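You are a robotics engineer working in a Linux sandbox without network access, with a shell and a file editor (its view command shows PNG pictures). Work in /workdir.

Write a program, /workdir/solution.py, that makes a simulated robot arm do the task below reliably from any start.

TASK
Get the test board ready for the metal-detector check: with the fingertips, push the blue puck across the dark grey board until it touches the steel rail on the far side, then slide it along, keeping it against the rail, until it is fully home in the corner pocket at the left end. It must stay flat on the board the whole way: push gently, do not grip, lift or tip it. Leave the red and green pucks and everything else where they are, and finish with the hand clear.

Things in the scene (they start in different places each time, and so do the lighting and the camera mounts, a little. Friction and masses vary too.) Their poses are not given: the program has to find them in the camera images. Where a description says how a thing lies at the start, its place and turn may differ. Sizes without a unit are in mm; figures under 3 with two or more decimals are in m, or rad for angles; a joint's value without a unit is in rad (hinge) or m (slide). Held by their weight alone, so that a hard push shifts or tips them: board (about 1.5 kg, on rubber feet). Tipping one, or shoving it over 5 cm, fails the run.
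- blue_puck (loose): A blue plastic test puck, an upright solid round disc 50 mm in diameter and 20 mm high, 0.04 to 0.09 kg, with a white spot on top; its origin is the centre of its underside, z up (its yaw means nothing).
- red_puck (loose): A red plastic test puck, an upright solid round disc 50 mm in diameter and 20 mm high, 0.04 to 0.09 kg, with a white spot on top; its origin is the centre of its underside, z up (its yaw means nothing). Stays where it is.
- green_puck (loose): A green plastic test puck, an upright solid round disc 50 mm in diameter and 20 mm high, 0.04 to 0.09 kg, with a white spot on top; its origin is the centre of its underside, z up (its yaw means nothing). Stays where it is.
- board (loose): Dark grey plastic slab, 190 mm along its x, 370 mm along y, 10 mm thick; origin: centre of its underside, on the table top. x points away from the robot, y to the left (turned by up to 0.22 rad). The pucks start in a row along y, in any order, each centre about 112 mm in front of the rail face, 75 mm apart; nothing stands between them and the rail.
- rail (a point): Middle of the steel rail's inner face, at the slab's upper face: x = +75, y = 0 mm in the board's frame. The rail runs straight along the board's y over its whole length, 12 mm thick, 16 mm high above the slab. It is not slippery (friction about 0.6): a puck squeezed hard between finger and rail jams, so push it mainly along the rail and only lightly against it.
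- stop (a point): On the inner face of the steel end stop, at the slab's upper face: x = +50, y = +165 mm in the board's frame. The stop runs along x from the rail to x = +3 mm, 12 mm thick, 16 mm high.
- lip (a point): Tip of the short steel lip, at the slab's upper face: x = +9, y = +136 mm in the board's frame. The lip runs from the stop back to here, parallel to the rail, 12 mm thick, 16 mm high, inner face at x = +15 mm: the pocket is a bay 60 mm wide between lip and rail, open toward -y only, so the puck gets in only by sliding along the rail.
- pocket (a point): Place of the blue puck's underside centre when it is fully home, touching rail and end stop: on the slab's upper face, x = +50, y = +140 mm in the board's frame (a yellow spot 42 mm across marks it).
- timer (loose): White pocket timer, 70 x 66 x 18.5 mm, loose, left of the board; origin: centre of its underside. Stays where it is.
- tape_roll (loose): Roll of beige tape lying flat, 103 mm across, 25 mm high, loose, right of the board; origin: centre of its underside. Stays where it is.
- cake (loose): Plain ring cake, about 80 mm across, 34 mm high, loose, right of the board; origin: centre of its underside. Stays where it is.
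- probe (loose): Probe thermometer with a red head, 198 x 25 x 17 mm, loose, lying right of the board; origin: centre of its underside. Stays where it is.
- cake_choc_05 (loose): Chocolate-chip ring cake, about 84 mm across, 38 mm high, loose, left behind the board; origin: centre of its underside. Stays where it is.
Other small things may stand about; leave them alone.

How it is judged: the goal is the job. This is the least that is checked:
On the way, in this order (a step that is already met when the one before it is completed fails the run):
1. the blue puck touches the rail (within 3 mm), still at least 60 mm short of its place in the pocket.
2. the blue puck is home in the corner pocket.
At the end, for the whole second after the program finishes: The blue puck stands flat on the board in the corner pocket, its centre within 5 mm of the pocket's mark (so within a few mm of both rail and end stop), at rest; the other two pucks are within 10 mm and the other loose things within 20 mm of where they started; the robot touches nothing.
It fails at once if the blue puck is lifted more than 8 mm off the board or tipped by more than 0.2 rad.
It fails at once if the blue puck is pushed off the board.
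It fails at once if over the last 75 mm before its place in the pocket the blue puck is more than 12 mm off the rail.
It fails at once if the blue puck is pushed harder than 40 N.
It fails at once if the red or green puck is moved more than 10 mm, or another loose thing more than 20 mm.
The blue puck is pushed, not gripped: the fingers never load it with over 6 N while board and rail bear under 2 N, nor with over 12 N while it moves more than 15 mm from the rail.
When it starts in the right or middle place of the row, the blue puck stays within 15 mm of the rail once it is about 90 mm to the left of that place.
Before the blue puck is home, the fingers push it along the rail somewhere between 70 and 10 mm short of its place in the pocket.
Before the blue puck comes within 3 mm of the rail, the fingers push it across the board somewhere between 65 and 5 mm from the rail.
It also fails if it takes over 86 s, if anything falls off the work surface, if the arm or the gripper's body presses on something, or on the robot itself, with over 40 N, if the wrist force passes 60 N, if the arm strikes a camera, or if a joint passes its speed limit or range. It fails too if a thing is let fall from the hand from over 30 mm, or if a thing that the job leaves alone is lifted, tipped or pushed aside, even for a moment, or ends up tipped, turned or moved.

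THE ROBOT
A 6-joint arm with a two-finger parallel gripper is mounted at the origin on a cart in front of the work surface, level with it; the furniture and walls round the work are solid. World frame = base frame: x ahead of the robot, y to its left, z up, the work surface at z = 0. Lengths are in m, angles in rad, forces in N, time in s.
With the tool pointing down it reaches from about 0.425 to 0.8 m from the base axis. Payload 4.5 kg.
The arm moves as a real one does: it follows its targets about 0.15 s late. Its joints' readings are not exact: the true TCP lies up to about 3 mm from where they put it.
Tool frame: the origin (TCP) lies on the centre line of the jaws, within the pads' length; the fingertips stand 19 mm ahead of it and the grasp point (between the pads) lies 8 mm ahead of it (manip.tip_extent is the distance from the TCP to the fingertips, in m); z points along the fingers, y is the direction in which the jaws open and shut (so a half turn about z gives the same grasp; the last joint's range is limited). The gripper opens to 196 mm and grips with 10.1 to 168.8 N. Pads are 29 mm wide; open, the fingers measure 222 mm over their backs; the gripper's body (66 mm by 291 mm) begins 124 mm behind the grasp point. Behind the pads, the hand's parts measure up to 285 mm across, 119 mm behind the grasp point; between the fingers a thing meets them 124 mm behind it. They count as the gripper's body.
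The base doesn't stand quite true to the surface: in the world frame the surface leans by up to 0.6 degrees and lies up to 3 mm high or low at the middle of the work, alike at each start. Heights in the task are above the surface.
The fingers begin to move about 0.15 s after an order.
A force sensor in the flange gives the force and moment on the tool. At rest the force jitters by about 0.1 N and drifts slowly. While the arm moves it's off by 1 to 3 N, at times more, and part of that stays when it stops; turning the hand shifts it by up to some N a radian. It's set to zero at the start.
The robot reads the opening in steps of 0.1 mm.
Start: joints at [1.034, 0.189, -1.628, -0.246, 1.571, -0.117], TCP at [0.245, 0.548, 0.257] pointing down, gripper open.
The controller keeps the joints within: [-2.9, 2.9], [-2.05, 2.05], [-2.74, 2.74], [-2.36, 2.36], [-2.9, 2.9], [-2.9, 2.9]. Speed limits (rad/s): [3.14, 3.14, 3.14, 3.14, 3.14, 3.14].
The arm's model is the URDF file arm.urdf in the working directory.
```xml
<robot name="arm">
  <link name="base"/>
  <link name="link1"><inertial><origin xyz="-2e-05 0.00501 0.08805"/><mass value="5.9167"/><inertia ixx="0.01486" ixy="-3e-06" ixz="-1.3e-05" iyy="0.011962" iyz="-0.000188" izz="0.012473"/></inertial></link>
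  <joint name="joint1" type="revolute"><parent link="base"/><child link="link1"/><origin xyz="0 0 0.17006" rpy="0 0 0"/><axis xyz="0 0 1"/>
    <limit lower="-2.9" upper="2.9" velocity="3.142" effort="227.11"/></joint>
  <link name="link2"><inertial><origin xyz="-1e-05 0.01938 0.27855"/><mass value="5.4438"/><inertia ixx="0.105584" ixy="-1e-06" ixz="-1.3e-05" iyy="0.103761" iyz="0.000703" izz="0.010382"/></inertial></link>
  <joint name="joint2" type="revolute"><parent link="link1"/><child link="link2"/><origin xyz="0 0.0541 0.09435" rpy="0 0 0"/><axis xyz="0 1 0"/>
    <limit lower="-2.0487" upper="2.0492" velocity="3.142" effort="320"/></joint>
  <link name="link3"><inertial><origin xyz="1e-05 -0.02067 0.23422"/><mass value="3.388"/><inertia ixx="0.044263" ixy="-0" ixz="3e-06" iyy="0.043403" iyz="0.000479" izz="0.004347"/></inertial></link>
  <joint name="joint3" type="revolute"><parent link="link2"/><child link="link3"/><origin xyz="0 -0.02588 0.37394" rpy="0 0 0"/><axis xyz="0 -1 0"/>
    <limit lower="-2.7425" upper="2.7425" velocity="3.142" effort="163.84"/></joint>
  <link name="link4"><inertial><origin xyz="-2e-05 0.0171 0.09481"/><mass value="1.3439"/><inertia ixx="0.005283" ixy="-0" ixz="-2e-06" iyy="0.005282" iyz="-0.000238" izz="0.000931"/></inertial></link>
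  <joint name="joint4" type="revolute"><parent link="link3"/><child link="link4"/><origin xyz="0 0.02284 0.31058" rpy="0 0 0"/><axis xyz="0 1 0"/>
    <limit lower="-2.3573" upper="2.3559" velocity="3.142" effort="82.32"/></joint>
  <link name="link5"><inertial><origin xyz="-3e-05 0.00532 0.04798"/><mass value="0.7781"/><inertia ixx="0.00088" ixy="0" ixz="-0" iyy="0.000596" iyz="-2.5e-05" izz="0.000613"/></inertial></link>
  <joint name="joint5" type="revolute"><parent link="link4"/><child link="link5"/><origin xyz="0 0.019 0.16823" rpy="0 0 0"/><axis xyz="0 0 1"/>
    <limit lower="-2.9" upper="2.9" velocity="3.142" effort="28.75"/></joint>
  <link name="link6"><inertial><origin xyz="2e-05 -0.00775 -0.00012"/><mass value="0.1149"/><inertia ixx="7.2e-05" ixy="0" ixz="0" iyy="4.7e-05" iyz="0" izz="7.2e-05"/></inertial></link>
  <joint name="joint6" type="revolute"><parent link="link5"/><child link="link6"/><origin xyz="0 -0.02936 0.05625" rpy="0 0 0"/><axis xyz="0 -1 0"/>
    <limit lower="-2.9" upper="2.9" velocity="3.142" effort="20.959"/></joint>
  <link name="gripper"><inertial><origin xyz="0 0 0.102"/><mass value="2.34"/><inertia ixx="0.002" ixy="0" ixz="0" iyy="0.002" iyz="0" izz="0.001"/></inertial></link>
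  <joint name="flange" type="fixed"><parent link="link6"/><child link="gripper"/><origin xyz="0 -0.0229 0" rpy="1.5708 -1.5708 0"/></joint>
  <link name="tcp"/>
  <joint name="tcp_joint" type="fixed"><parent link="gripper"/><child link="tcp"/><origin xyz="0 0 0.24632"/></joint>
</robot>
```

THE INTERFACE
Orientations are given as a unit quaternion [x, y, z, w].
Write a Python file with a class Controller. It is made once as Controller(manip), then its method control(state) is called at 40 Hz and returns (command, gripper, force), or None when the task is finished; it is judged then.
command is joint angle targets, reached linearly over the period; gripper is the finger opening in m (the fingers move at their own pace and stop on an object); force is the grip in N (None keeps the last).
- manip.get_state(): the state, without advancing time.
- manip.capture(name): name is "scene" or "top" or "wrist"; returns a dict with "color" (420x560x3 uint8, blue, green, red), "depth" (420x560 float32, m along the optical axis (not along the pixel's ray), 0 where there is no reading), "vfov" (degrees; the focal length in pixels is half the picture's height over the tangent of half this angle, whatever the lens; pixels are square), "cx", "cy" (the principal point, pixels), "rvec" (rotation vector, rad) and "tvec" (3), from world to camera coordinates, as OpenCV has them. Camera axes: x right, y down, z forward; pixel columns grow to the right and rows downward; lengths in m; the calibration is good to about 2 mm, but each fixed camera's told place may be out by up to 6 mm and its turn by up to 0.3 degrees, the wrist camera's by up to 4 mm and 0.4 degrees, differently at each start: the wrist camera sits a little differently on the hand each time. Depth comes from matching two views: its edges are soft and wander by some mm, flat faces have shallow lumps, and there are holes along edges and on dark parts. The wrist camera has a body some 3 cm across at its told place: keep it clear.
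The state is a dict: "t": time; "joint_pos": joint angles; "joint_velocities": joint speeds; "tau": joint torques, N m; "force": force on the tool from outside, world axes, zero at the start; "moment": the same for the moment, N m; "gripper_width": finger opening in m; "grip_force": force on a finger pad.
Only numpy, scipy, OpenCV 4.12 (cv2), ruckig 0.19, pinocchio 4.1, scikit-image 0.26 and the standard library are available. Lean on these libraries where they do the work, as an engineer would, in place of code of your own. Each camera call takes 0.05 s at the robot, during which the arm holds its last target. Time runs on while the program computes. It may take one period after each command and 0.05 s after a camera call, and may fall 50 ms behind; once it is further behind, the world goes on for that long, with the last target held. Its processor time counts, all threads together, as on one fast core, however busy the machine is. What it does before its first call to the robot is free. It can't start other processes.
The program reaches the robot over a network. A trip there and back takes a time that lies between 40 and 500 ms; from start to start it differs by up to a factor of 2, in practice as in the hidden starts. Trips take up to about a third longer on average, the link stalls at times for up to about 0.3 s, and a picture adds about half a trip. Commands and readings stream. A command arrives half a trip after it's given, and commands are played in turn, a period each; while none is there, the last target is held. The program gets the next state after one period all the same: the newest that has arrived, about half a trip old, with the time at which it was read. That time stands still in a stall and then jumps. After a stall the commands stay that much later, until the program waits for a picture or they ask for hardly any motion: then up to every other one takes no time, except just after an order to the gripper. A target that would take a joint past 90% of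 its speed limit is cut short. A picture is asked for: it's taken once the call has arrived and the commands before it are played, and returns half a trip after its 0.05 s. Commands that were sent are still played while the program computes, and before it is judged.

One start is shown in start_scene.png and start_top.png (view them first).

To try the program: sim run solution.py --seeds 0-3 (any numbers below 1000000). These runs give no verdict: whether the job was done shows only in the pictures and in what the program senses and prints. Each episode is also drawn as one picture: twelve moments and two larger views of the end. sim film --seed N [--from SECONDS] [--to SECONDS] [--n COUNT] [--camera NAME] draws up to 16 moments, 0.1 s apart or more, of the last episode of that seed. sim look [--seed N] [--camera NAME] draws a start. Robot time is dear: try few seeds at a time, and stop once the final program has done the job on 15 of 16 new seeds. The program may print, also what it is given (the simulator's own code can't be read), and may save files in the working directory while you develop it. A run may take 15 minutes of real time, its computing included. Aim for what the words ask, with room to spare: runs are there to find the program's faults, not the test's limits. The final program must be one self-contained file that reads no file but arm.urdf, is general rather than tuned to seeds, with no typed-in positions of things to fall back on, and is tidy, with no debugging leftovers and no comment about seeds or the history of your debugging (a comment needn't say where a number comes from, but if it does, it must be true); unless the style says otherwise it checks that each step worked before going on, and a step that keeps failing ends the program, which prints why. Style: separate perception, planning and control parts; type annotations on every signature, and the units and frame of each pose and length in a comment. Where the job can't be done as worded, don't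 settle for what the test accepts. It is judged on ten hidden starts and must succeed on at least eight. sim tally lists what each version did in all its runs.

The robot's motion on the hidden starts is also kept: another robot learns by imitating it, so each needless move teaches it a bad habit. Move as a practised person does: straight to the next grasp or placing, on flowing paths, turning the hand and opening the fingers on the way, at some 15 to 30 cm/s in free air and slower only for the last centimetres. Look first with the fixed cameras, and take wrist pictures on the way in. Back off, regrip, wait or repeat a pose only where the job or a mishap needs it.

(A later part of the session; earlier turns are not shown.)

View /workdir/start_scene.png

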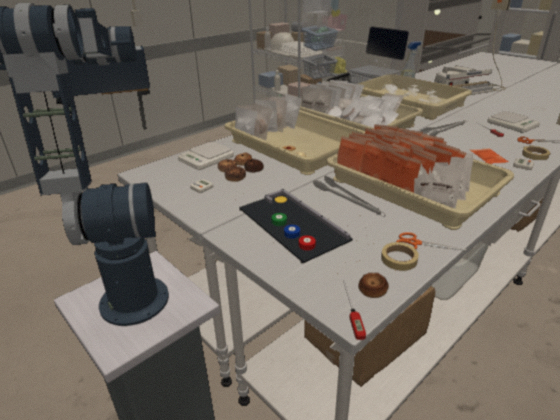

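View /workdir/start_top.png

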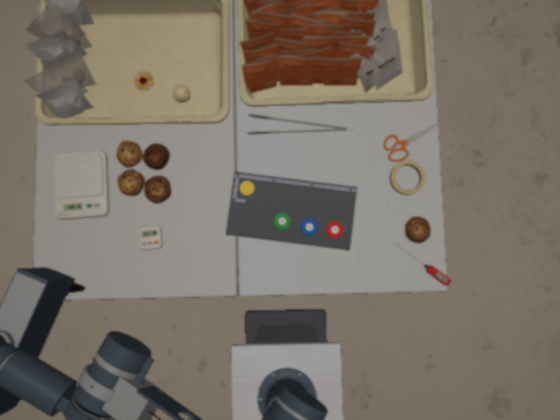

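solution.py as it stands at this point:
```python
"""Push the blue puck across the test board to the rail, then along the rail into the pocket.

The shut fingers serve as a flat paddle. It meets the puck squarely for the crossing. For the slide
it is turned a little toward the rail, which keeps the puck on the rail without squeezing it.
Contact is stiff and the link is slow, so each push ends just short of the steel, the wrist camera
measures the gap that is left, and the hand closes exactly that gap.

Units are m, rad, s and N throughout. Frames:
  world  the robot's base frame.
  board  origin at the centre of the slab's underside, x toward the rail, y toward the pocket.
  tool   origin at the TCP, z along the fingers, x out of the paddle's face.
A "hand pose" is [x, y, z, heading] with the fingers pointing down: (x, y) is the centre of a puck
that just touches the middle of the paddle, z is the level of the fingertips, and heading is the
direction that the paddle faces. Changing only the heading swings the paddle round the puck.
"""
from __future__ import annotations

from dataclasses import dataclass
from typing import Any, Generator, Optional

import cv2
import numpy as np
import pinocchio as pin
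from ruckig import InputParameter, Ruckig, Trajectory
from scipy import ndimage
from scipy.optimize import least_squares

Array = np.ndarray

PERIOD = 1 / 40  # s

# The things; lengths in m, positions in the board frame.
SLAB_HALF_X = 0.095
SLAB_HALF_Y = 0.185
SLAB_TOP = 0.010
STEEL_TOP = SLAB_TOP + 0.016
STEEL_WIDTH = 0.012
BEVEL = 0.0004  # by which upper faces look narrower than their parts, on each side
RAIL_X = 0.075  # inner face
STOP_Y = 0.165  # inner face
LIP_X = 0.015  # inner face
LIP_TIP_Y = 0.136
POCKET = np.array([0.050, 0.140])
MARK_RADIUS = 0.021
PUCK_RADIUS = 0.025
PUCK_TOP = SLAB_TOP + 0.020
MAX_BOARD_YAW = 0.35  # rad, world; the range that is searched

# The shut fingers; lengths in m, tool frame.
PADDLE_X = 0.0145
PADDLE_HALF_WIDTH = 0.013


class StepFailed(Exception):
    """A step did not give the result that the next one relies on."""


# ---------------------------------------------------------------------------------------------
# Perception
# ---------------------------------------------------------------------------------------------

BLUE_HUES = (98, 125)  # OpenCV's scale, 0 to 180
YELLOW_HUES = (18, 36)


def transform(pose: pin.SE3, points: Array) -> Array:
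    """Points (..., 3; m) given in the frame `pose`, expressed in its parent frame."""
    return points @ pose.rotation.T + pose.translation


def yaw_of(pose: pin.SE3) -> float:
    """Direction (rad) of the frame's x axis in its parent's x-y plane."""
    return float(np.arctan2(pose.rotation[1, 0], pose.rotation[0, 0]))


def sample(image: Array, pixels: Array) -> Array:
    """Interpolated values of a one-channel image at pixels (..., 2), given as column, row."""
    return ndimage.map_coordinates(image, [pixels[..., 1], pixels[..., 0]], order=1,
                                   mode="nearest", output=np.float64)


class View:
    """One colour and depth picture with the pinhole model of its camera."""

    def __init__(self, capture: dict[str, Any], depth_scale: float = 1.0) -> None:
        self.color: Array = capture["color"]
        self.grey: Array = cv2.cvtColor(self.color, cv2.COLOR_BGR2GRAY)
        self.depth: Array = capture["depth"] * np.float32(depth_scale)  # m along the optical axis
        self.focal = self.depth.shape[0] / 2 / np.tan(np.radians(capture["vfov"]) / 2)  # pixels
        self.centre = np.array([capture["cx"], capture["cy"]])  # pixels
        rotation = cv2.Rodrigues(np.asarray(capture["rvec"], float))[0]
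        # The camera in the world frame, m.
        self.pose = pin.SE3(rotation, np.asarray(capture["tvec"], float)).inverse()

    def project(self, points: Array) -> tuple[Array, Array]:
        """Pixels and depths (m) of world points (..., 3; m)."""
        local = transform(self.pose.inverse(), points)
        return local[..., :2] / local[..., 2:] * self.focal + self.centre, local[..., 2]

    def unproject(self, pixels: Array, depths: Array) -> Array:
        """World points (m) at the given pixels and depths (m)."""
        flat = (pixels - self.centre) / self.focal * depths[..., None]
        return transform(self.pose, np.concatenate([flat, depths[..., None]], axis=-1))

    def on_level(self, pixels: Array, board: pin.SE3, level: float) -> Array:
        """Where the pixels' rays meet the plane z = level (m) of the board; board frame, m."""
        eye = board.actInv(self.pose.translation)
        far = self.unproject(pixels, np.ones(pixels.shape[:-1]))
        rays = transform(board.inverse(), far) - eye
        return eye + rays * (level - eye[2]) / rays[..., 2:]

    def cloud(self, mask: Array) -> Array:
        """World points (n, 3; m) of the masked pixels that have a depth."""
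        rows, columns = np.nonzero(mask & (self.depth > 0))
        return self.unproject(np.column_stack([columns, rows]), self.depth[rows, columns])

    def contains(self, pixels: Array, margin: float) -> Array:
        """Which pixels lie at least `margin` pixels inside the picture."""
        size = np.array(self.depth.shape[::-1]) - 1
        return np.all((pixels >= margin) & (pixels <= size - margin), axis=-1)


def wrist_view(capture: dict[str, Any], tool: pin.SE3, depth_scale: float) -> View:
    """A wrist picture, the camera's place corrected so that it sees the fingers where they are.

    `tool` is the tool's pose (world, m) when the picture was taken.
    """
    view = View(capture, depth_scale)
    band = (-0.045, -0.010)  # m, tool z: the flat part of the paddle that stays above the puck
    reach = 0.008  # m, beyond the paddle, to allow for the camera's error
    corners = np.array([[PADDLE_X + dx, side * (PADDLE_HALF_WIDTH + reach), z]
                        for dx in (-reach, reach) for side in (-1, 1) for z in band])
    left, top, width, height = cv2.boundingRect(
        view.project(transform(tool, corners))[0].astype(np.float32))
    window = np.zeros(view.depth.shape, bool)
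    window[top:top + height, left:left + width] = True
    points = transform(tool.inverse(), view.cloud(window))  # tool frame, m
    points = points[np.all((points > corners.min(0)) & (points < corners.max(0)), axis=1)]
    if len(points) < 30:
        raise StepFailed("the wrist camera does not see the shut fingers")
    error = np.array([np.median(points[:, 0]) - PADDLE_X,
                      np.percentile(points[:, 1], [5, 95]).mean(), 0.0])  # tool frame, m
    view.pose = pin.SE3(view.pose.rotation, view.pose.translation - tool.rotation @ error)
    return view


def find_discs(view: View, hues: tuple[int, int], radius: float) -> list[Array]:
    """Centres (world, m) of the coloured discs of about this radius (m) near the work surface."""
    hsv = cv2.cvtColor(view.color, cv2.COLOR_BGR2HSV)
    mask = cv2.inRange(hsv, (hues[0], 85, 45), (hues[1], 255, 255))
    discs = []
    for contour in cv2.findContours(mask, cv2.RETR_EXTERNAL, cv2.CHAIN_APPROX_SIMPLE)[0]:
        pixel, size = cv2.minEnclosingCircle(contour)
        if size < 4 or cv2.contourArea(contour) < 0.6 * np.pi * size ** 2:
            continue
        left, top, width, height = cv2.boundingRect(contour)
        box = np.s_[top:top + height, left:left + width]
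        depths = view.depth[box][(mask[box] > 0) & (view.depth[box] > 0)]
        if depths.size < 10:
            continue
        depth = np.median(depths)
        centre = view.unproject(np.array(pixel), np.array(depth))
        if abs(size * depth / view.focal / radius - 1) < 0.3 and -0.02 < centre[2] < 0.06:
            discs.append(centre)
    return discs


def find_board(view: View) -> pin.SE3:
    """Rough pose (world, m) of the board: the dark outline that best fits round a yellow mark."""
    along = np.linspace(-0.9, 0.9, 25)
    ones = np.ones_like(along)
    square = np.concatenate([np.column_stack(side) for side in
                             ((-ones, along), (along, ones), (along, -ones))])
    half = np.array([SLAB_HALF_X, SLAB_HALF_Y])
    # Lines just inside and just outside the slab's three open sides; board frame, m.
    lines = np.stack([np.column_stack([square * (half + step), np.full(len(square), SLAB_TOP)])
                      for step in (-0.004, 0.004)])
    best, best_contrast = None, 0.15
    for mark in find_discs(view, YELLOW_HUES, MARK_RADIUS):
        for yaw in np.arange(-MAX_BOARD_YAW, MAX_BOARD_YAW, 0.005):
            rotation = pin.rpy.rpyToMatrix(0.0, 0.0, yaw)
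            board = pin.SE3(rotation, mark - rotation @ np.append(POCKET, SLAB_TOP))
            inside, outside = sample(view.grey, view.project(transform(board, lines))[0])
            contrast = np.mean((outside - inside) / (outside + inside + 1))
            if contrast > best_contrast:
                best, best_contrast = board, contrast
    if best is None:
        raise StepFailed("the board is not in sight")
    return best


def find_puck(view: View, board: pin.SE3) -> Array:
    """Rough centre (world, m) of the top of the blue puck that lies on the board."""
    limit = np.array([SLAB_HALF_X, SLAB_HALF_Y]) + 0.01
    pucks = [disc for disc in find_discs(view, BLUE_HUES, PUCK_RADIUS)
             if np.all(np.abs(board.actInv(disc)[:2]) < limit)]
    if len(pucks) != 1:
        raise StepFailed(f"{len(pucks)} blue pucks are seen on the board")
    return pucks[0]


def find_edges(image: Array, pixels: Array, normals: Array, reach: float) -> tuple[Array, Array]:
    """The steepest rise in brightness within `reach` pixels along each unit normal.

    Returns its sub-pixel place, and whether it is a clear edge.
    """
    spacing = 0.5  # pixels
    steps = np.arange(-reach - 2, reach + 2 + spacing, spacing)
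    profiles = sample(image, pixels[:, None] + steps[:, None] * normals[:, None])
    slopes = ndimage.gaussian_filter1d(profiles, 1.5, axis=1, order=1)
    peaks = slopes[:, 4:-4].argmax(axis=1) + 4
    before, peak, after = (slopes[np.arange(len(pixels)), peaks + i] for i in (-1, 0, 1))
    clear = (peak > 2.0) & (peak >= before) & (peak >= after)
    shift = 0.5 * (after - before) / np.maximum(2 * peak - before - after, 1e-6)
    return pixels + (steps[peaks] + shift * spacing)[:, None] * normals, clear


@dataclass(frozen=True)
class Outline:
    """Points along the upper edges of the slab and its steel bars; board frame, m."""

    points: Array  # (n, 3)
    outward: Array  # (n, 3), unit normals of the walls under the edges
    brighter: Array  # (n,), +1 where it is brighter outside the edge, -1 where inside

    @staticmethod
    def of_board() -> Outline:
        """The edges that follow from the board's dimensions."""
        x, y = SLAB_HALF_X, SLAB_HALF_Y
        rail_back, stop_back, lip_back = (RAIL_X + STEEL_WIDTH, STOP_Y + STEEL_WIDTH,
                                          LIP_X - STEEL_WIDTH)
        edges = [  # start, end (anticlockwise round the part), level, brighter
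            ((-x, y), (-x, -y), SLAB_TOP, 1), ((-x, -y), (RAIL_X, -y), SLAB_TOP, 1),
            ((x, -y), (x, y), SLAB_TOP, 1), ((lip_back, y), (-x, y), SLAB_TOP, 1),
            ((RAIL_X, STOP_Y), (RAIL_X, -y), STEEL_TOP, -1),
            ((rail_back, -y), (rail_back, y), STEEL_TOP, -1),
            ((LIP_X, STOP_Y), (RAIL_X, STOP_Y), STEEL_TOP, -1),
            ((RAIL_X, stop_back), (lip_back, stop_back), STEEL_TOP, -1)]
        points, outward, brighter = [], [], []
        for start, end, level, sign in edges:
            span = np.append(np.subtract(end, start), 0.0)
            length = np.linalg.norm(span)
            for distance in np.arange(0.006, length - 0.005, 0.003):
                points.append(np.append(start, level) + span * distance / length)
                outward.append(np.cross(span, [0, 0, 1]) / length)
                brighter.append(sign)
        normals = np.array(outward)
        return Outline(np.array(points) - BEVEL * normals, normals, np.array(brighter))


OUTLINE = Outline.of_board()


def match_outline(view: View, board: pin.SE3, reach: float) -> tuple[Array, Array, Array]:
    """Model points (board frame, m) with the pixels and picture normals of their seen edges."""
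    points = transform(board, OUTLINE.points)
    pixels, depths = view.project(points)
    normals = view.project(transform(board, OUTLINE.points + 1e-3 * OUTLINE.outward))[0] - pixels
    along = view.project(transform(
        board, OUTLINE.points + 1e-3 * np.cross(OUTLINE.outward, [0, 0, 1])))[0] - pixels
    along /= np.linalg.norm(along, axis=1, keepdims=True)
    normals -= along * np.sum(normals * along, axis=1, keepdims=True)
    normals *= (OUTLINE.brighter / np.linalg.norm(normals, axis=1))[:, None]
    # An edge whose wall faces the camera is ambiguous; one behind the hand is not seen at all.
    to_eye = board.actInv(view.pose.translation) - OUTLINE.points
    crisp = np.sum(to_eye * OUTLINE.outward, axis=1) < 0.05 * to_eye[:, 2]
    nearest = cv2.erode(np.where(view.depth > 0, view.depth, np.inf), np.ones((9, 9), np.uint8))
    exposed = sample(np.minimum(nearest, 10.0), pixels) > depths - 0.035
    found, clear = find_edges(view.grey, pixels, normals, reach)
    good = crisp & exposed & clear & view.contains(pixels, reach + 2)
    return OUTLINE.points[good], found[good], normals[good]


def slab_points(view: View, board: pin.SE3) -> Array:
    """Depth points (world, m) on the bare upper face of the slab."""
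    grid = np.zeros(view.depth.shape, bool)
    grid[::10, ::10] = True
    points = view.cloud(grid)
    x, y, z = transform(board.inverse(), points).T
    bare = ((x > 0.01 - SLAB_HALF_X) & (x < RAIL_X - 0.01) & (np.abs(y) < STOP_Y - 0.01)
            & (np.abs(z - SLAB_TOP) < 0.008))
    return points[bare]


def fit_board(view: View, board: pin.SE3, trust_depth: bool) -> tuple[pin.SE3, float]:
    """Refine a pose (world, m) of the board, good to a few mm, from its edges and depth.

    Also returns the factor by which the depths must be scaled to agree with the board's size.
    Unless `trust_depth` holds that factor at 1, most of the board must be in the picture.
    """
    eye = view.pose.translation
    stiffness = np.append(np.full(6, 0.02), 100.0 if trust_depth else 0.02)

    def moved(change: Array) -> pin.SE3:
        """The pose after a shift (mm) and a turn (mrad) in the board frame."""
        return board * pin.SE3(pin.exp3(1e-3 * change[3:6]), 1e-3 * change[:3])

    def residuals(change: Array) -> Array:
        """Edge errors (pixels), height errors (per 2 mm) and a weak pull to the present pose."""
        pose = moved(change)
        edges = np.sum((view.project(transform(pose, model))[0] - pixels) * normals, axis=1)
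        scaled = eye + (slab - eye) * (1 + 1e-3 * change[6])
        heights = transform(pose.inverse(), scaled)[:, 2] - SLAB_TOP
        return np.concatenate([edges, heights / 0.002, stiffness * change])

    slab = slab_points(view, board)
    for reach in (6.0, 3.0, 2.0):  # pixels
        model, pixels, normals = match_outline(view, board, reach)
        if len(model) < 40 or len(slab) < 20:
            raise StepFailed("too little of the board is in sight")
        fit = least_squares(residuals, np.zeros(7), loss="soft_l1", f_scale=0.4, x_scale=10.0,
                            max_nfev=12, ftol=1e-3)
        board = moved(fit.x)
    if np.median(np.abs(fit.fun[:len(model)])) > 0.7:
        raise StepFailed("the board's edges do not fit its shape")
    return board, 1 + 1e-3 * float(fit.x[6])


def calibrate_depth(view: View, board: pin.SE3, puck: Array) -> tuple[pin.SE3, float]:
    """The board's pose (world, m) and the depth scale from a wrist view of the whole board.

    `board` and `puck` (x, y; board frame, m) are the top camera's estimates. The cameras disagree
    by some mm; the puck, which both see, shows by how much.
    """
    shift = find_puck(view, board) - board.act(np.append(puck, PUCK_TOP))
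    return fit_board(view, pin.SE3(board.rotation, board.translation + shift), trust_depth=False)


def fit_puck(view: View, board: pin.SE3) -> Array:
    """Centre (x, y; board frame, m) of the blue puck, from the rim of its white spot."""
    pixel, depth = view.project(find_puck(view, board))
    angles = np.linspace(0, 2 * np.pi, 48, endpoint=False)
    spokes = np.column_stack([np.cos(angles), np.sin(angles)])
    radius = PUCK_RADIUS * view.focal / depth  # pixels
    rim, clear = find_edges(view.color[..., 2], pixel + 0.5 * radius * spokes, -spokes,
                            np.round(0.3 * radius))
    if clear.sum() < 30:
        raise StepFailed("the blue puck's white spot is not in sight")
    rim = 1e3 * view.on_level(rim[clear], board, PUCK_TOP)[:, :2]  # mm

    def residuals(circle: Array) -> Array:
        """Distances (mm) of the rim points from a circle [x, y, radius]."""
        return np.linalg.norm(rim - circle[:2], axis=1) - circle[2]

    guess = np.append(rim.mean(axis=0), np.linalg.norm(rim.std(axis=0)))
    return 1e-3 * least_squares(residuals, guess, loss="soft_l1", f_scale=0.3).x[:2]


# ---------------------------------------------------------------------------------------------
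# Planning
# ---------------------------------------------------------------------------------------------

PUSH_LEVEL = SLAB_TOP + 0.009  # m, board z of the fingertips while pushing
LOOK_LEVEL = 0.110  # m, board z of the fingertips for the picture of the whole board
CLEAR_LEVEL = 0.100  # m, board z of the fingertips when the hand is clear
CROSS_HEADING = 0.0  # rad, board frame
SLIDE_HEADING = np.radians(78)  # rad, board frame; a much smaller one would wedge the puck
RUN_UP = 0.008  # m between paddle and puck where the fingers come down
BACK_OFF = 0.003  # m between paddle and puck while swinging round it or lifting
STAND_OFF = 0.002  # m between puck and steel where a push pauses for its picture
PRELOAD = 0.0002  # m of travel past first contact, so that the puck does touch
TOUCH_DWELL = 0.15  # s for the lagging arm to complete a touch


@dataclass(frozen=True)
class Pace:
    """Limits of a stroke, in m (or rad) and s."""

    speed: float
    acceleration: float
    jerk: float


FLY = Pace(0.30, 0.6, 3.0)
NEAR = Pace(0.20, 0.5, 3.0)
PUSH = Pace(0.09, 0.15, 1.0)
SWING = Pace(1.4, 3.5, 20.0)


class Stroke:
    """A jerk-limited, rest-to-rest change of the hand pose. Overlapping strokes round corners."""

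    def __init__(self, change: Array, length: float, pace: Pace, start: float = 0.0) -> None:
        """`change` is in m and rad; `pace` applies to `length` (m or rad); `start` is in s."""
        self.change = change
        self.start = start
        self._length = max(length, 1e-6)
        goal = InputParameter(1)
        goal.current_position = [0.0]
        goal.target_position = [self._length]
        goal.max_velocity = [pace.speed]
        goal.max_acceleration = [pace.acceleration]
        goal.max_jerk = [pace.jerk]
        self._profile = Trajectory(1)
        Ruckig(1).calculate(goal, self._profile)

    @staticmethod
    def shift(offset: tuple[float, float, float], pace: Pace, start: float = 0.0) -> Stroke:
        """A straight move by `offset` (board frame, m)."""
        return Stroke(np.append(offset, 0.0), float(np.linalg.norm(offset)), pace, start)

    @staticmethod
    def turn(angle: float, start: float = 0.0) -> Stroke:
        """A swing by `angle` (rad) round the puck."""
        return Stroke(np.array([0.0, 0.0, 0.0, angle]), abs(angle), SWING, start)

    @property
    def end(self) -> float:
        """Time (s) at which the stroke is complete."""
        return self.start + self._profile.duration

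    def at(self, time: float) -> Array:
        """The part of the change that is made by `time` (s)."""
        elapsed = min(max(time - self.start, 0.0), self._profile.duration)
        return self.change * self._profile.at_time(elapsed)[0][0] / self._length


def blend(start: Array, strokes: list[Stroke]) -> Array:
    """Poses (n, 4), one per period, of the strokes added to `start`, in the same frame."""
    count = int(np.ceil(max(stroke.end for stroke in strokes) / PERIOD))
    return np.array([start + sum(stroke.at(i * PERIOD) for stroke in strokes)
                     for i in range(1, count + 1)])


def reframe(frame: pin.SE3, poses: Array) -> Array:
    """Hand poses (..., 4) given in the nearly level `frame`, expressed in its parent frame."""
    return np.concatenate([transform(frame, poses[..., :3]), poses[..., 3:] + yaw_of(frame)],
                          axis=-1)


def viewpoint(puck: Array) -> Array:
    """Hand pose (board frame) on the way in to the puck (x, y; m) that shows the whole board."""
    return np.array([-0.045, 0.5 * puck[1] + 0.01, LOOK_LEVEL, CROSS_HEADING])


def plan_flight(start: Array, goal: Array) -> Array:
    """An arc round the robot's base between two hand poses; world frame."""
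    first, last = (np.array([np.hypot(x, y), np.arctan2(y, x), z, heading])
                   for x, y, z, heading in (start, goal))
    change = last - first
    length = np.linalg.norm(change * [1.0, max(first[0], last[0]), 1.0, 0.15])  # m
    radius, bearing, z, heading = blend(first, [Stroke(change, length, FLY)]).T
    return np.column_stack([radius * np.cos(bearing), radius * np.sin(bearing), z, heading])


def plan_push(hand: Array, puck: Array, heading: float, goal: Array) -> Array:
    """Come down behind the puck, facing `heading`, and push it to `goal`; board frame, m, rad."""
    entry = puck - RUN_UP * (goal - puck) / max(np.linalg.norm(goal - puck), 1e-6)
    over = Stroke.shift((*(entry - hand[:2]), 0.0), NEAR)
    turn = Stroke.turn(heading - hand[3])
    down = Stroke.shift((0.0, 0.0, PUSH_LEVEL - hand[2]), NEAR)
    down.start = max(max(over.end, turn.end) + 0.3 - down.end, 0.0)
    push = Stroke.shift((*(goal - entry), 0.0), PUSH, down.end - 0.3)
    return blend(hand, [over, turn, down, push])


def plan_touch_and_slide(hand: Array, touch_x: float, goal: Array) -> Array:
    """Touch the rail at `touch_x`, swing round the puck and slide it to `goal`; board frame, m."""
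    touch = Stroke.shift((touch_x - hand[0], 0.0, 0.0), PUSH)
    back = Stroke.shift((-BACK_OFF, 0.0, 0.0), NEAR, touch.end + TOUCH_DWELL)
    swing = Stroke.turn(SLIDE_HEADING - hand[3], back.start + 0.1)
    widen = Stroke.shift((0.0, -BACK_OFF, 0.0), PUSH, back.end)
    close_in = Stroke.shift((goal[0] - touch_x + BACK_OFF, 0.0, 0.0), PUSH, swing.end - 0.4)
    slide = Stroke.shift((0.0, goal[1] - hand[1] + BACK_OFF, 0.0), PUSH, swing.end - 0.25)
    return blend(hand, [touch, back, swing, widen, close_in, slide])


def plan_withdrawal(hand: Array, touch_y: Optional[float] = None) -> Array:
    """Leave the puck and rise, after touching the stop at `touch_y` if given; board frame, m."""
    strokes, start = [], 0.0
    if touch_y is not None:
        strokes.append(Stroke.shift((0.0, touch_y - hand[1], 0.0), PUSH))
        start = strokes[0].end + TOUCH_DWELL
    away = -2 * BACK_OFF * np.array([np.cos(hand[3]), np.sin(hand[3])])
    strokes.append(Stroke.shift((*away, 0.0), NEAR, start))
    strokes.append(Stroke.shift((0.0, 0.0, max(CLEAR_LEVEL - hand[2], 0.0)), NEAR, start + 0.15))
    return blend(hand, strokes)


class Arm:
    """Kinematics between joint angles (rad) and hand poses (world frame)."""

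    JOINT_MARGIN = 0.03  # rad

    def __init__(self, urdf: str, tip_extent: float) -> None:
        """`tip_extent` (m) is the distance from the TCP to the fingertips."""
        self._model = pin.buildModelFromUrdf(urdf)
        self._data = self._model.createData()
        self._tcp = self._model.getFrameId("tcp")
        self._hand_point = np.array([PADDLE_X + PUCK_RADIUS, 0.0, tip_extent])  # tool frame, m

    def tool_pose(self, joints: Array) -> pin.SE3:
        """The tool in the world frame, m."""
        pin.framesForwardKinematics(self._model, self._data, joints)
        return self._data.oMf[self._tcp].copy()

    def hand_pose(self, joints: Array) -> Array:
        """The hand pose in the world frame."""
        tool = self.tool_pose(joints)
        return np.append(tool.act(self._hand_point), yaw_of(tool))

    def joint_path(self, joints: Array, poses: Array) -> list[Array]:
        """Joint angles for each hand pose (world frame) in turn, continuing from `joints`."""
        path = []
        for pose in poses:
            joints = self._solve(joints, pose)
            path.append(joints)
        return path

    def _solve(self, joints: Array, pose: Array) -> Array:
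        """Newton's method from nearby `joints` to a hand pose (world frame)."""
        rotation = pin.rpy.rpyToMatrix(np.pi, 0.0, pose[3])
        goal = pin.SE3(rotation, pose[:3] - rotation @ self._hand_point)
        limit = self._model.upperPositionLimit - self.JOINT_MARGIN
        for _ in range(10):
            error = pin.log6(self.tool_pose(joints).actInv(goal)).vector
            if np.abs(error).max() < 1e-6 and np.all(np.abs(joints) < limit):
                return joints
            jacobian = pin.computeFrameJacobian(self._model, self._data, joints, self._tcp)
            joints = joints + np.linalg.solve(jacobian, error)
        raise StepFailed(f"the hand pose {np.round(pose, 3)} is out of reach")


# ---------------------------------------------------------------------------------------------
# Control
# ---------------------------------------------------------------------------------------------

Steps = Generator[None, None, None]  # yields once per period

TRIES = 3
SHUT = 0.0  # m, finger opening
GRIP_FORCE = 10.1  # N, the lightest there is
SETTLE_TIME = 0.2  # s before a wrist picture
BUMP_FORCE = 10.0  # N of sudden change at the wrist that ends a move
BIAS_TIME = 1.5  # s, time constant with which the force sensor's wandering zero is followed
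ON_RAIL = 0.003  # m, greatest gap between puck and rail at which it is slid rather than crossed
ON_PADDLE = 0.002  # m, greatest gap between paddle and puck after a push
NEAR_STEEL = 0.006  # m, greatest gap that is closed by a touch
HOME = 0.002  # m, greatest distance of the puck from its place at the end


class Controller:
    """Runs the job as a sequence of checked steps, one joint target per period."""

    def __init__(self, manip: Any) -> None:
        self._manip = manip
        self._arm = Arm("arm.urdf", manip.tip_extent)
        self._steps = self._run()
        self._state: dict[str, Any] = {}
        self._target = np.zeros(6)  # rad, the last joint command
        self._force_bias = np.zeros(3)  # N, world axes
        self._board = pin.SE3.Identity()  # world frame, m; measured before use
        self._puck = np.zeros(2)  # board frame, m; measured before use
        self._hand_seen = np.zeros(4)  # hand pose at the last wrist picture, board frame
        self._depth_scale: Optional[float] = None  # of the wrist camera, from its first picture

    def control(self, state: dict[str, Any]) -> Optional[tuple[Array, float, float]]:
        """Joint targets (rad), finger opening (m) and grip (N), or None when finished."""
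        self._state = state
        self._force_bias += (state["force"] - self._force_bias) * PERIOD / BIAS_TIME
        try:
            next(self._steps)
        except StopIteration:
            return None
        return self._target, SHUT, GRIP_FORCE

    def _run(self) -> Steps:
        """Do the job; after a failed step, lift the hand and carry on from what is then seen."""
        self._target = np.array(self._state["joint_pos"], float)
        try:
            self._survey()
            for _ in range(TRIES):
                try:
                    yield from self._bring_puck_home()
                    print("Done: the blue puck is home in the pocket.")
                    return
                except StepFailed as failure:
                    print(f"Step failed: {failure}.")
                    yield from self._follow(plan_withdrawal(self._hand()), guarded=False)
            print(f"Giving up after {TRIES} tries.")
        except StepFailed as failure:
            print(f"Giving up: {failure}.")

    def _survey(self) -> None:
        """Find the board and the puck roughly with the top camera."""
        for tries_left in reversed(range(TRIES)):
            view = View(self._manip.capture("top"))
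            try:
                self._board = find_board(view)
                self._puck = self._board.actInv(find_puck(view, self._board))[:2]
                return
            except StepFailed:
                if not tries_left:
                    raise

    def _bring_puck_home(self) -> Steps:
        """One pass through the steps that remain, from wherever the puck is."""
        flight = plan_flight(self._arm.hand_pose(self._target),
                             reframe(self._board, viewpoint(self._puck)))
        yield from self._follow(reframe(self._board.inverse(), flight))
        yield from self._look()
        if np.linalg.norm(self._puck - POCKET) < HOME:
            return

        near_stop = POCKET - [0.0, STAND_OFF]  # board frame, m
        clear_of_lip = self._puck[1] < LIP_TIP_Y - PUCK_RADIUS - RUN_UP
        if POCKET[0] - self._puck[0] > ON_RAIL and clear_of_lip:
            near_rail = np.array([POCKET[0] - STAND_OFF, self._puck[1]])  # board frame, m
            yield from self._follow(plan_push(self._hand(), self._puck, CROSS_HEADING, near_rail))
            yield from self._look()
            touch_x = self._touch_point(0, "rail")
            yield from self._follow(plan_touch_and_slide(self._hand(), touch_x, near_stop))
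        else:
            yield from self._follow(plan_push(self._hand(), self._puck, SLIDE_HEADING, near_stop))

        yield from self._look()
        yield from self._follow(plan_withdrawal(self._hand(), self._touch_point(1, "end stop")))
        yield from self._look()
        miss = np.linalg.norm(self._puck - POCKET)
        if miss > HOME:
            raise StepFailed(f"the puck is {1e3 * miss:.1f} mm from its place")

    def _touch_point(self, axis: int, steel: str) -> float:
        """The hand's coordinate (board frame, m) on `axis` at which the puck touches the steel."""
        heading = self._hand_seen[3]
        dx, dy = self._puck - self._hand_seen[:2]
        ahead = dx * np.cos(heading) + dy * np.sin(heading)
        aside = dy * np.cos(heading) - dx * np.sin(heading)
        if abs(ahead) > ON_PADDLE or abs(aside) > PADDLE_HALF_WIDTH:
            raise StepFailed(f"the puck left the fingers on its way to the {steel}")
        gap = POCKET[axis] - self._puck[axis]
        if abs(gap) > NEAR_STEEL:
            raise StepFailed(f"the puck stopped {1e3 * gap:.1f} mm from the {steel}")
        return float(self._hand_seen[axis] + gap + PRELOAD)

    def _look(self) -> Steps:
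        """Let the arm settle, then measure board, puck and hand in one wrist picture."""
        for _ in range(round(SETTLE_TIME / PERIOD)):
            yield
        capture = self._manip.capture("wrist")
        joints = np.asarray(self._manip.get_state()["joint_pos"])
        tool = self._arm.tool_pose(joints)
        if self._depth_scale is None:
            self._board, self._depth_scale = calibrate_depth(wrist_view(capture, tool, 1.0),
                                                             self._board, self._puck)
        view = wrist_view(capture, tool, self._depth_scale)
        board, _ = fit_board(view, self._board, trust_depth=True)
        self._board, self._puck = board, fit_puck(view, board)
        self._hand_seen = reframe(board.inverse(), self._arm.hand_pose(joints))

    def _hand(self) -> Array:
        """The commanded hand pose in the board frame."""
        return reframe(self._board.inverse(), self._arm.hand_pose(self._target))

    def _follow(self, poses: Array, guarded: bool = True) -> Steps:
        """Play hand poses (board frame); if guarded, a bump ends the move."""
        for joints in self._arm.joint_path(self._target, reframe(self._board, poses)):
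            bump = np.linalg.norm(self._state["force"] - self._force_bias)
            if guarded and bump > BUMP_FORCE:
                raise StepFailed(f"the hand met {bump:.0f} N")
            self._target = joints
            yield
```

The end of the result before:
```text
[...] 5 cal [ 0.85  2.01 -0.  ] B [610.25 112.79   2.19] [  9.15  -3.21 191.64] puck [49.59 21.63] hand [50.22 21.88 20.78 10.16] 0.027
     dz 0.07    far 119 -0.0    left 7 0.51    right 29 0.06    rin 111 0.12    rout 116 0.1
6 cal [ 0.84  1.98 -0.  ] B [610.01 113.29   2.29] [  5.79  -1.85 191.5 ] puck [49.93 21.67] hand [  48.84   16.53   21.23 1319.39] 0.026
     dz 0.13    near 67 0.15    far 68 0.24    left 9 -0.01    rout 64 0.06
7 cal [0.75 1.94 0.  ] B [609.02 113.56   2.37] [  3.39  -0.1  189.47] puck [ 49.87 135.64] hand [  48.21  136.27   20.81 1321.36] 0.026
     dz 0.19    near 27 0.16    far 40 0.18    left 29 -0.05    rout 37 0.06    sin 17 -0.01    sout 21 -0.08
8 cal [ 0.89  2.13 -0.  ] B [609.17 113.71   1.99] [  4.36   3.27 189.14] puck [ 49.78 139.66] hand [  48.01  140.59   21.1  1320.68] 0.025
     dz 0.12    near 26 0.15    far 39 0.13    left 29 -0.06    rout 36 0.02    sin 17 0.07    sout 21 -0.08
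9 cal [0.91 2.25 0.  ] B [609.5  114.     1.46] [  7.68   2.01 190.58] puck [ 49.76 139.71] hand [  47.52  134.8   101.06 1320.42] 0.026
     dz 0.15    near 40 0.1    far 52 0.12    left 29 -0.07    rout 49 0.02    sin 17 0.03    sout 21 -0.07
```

```bash
cd /workdir; python - <<'E'
s=open('solution.py').read()
s=s.replace('''PUCK_TOP = SLAB_TOP + 0.020
''','''PUCK_TOP = SLAB_TOP + 0.020
SPOT_TOP = PUCK_TOP + 0.001  # the white spot stands a little proud
''').replace("view.on_level(rim[clear], board, PUCK_TOP)","view.on_level(rim[clear], board, SPOT_TOP)").replace("PRELOAD = 0.0002","PRELOAD = 0.0001")
open('solution.py','w').write(s)
E
cat > dev/suffix.py <<'E'

import pickle, time
_Base = Controller
class _M:
    def __init__(s, m, o): s.m, s.o, s.tip_extent = m, o, m.tip_extent
    def get_state(s): return s.m.get_state()
    def capture(s, n):
        c = s.m.capture(n); s.o.pics.append((n, c, s.m.get_state(), len(s.o.log))); return c
class Controller(_Base):
    def __init__(s, m):
        s.pics, s.log = [], []; s.raw = m
        super().__init__(_M(m, s))
    def _look(s):
        yield from super()._look()
        np.set_printoptions(precision=2, suppress=True, linewidth=200)
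        print('t %.2f' % s.raw.get_state()['t'], 'sc %.4f' % s._depth_scale, 'B', s._board.translation*1e3, pin.rpy.matrixToRpy(s._board.rotation)*1e3, 'puck', s._puck*1e3, 'hand', s._hand_seen[:3]*1e3, 'lag', (s._hand()-s._hand_seen)[:3]*1e3)
    def control(s, st):
        r = super().control(st)
        s.log.append((st, s._target.copy(), s._board.homogeneous.copy(), s._force_bias.copy()))
        if r is None:
            s._manip.capture('top')
            idx = [p[3] for p in s.pics[1:]]
            for a, b in zip([0]+idx, idx):
                if b > a + 5: print('  seg grip max %.2f bump %.2f' % (max(l[0]['grip_force'] for l in s.log[a:b]), max(np.linalg.norm(l[0]['force']-l[3]) for l in s.log[a:b])), end=';')
            print()
            pickle.dump((s.log, s.pics), open('data/r_%d.pkl' % time.time_ns(), 'wb'))
        return r
E
cat solution.py dev/suffix.py > dev/run.py; sim run dev/run.py --seeds 0-3
```

```text
seed 0: ran (17.48 s)
  peaks (forces smoothed over 0.04 s; joint_speed as a share of its limit): {'wrist_N': 2.8, 'joint_speed': 0.46}
  printed:
    t 4.59 sc 1.0069 B [591.61 -80.86   1.88] [  12.25    3.18 -218.25] puck [-36.88 -50.09] hand [-45.4  -13.25 114.66] lag [-0.04 -0.14 -0.1 ]
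    t 7.78 sc 1.0069 B [591.79 -81.     2.28] [  12.26   -7.99 -218.24] puck [ 48.12 -49.71] hand [ 47.94 -49.98  18.05] lag [ 0.06 -0.03  0.01]
    t 13.23 sc 1.0069 B [589.79 -79.68   2.24] [   3.41    4.13 -219.61] puck [ 49.97 137.49] hand [ 51.77 136.97  19.87] lag [0.03 0.08 0.07]
    t 15.61 sc 1.0069 B [590.01 -79.43   1.29] [   7.68    7.36 -218.73] puck [ 49.8  139.63] hand [ 50.01 133.79 100.22] lag [0.17 0.02 0.33]
    Done: the blue puck is home in the pocket.
      seg grip max 0.00 bump 5.60;  seg grip max 0.15 bump 4.01;  seg grip max 1.17 bump 6.79;  seg grip max 1.13 bump 2.47;
seed 1: ran (16.08 s)
  peaks (forces smoothed over 0.04 s; joint_speed as a share of its limit): {'wrist_N': 5.67, 'joint_speed': 0.46}
  printed:
    t 3.75 sc 1.0127 B [610.13 112.61   1.88] [  9.23   0.87 191.67] puck [-40.04  19.28] hand [-50.44  29.5  110.17] lag [-0.02 -0.17 -0.08]
    t 6.99 sc 1.0127 B [610.14 112.68   2.08] [  8.99  -2.41 191.91] puck [48.   18.99] hand [48.03 19.21 18.66] lag [ 0.02 -0.02 -0.01]
    t 11.76 sc 1.0127 B [608.95 113.78   1.93] [  6.01  -0.81 190.05] puck [ 49.88 136.97] hand [ 50.69 136.7   19.34] lag [-0.02  0.03 -0.05]
    t 14.20 sc 1.0127 B [608.94 113.95   1.35] [  7.35   1.84 190.73] puck [ 49.73 139.78] hand [ 49.1  133.92 100.27] lag [ 0.14 -0.02  0.26]
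    Done: the blue puck is home in the pocket.
      seg grip max 0.00 bump 3.24;  seg grip max 0.17 bump 2.68;  seg grip max 2.32 bump 5.15;  seg grip max 0.72 bump 2.38;
seed 2: ran (17.69 s)
  peaks (forces smoothed over 0.04 s; joint_speed as a share of its limit): {'wrist_N': 6.86, 'joint_speed': 0.47}
  printed:
    t 4.34 sc 1.0041 B [549.74  10.52   0.94] [   5.12    1.65 -189.91] puck [-40.54 -53.41] hand [-43.52 -12.47 113.67] lag [-0.04 -0.1  -0.09]
    t 7.61 sc 1.0041 B [550.26  11.22   0.76] [   4.6    -5.16 -190.42] puck [ 47.78 -54.47] hand [ 47.7  -54.19  18.8 ] lag [ 0.08 -0.    0.03]
    t 13.24 sc 1.0041 B [548.71  13.23   0.86] [   1.42   -3.73 -190.1 ] puck [ 49.94 136.91] hand [ 51.94 136.22  19.24] lag [-0.01  0.03 -0.  ]
    t 15.68 sc 1.0041 B [549.03  13.36  -0.02] [   5.97    0.49 -189.63] puck [ 49.75 139.4 ] hand [ 49.81 133.78 100.15] lag [0.21 0.   0.33]
    Done: the blue puck is home in the pocket.
      seg grip max 0.00 bump 3.02;  seg grip max 0.14 bump 2.39;  seg grip max 2.66 bump 5.82;  seg grip max 2.15 bump 3.61;
seed 3: ran (19.05 s)
  peaks (forces smoothed over 0.04 s; joint_speed as a share of its limit): {'wrist_N': 2.61, 'joint_speed': 0.45}
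  printed:
    t 4.88 sc 1.0061 B [ 591.83 -110.36    2.61] [ 8.27  1.42 28.74] puck [ -38.37 -129.67] hand [-47.37 -57.9  110.27] lag [-0.06 -0.11 -0.06]
    t 8.35 sc 1.0061 B [ 592.16 -110.31    3.01] [ 8.04 -7.25 28.85] puck [  47.69 -129.95] hand [  47.76 -129.73   18.14] lag [0.05 0.   0.01]
    t 14.73 sc 1.0061 B [ 590.17 -108.78    2.5 ] [ 6.16 -7.32 27.45] puck [ 50.35 136.9 ] hand [ 51.74 136.37  18.9 ] lag [0.02 0.08 0.02]
    t 17.18 sc 1.0061 B [ 590.3  -108.61    1.87] [ 7.73 -4.51 27.84] puck [ 50.12 139.85] hand [ 49.99 133.71 100.29] lag [ 0.16 -0.04  0.27]
    Done: the blue puck is home in the pocket.
      seg grip max 0.00 bump 2.36;  seg grip max 0.27 bump 2.60;  seg grip max 1.17 bump 2.73;  seg grip max 0.57 bump 2.10;
seed 0 drawn, picture: /workdir/pics/film_9_0.png
seed 1 drawn, picture: /workdir/pics/film_9_1.png
seed 2 drawn, picture: /workdir/pics/film_9_2.png
seed 3 drawn, picture: /workdir/pics/film_9_3.png
4 run
```

View /workdir/pics/film_9_3.png

```bash
cd /workdir; cat > dev/h.py <<'E'
import pickle,glob,sys
sys.path.insert(0,'.');from solution import *
np.set_printoptions(precision=2,suppress=True,linewidth=170)
arm=Arm('arm.urdf',.019)
fs=sorted(glob.glob('data/r_*'))[-int(sys.argv[1]):]
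rows=[]
for f in fs:
    log,pics=pickle.load(open(f,'rb'))
    t=np.array([l[0]['t'] for l in log]);H=np.array([arm.tool_pose(l[0]['joint_pos']).translation for l in log]);V=np.array([np.linalg.norm(pin.computeFrameJacobian(arm._model,arm._data,l[0]['joint_pos'],arm._tcp)[:3]@l[0]['joint_velocities']) for l in log])
    g=np.array([l[0]['grip_force'] for l in log]);B=pin.SE3(log[-1][2]);F=np.array([l[0]['force']-l[3] for l in log])@B.rotation
    im=np.full((300,1300,3),255,np.uint8)
    for s in range(20):cv2.line(im,(s*70,0),(s*70,300),(225,225,225))
    for y,c in((280-V*800,(0,0,0)),(280-g*60,(0,0,255)),(100-F[:,0]*10,(255,0,0)),(100-F[:,1]*10,(0,160,0)),(100-F[:,2]*10,(0,160,255))):cv2.polylines(im,[np.c_[t*70,y].astype(np.int32)],False,c)
    P=transform(B.inverse(),H);im2=np.full((300,500,3),255,np.uint8)
    cv2.polylines(im2,[np.c_[300-P[:,1]*1000,100-P[:,0]*1000].astype(np.int32)],False,(0,0,0));cv2.polylines(im2,[np.c_[450+P[:,0]*1000,290-P[:,2]*1000].astype(np.int32)],False,(0,0,255))
    rows.append(np.hstack([im,im2]))
cv2.imwrite('pics/t.png',np.vstack(rows))
E
python dev/h.py 4
```

View /workdir/pics/t.png

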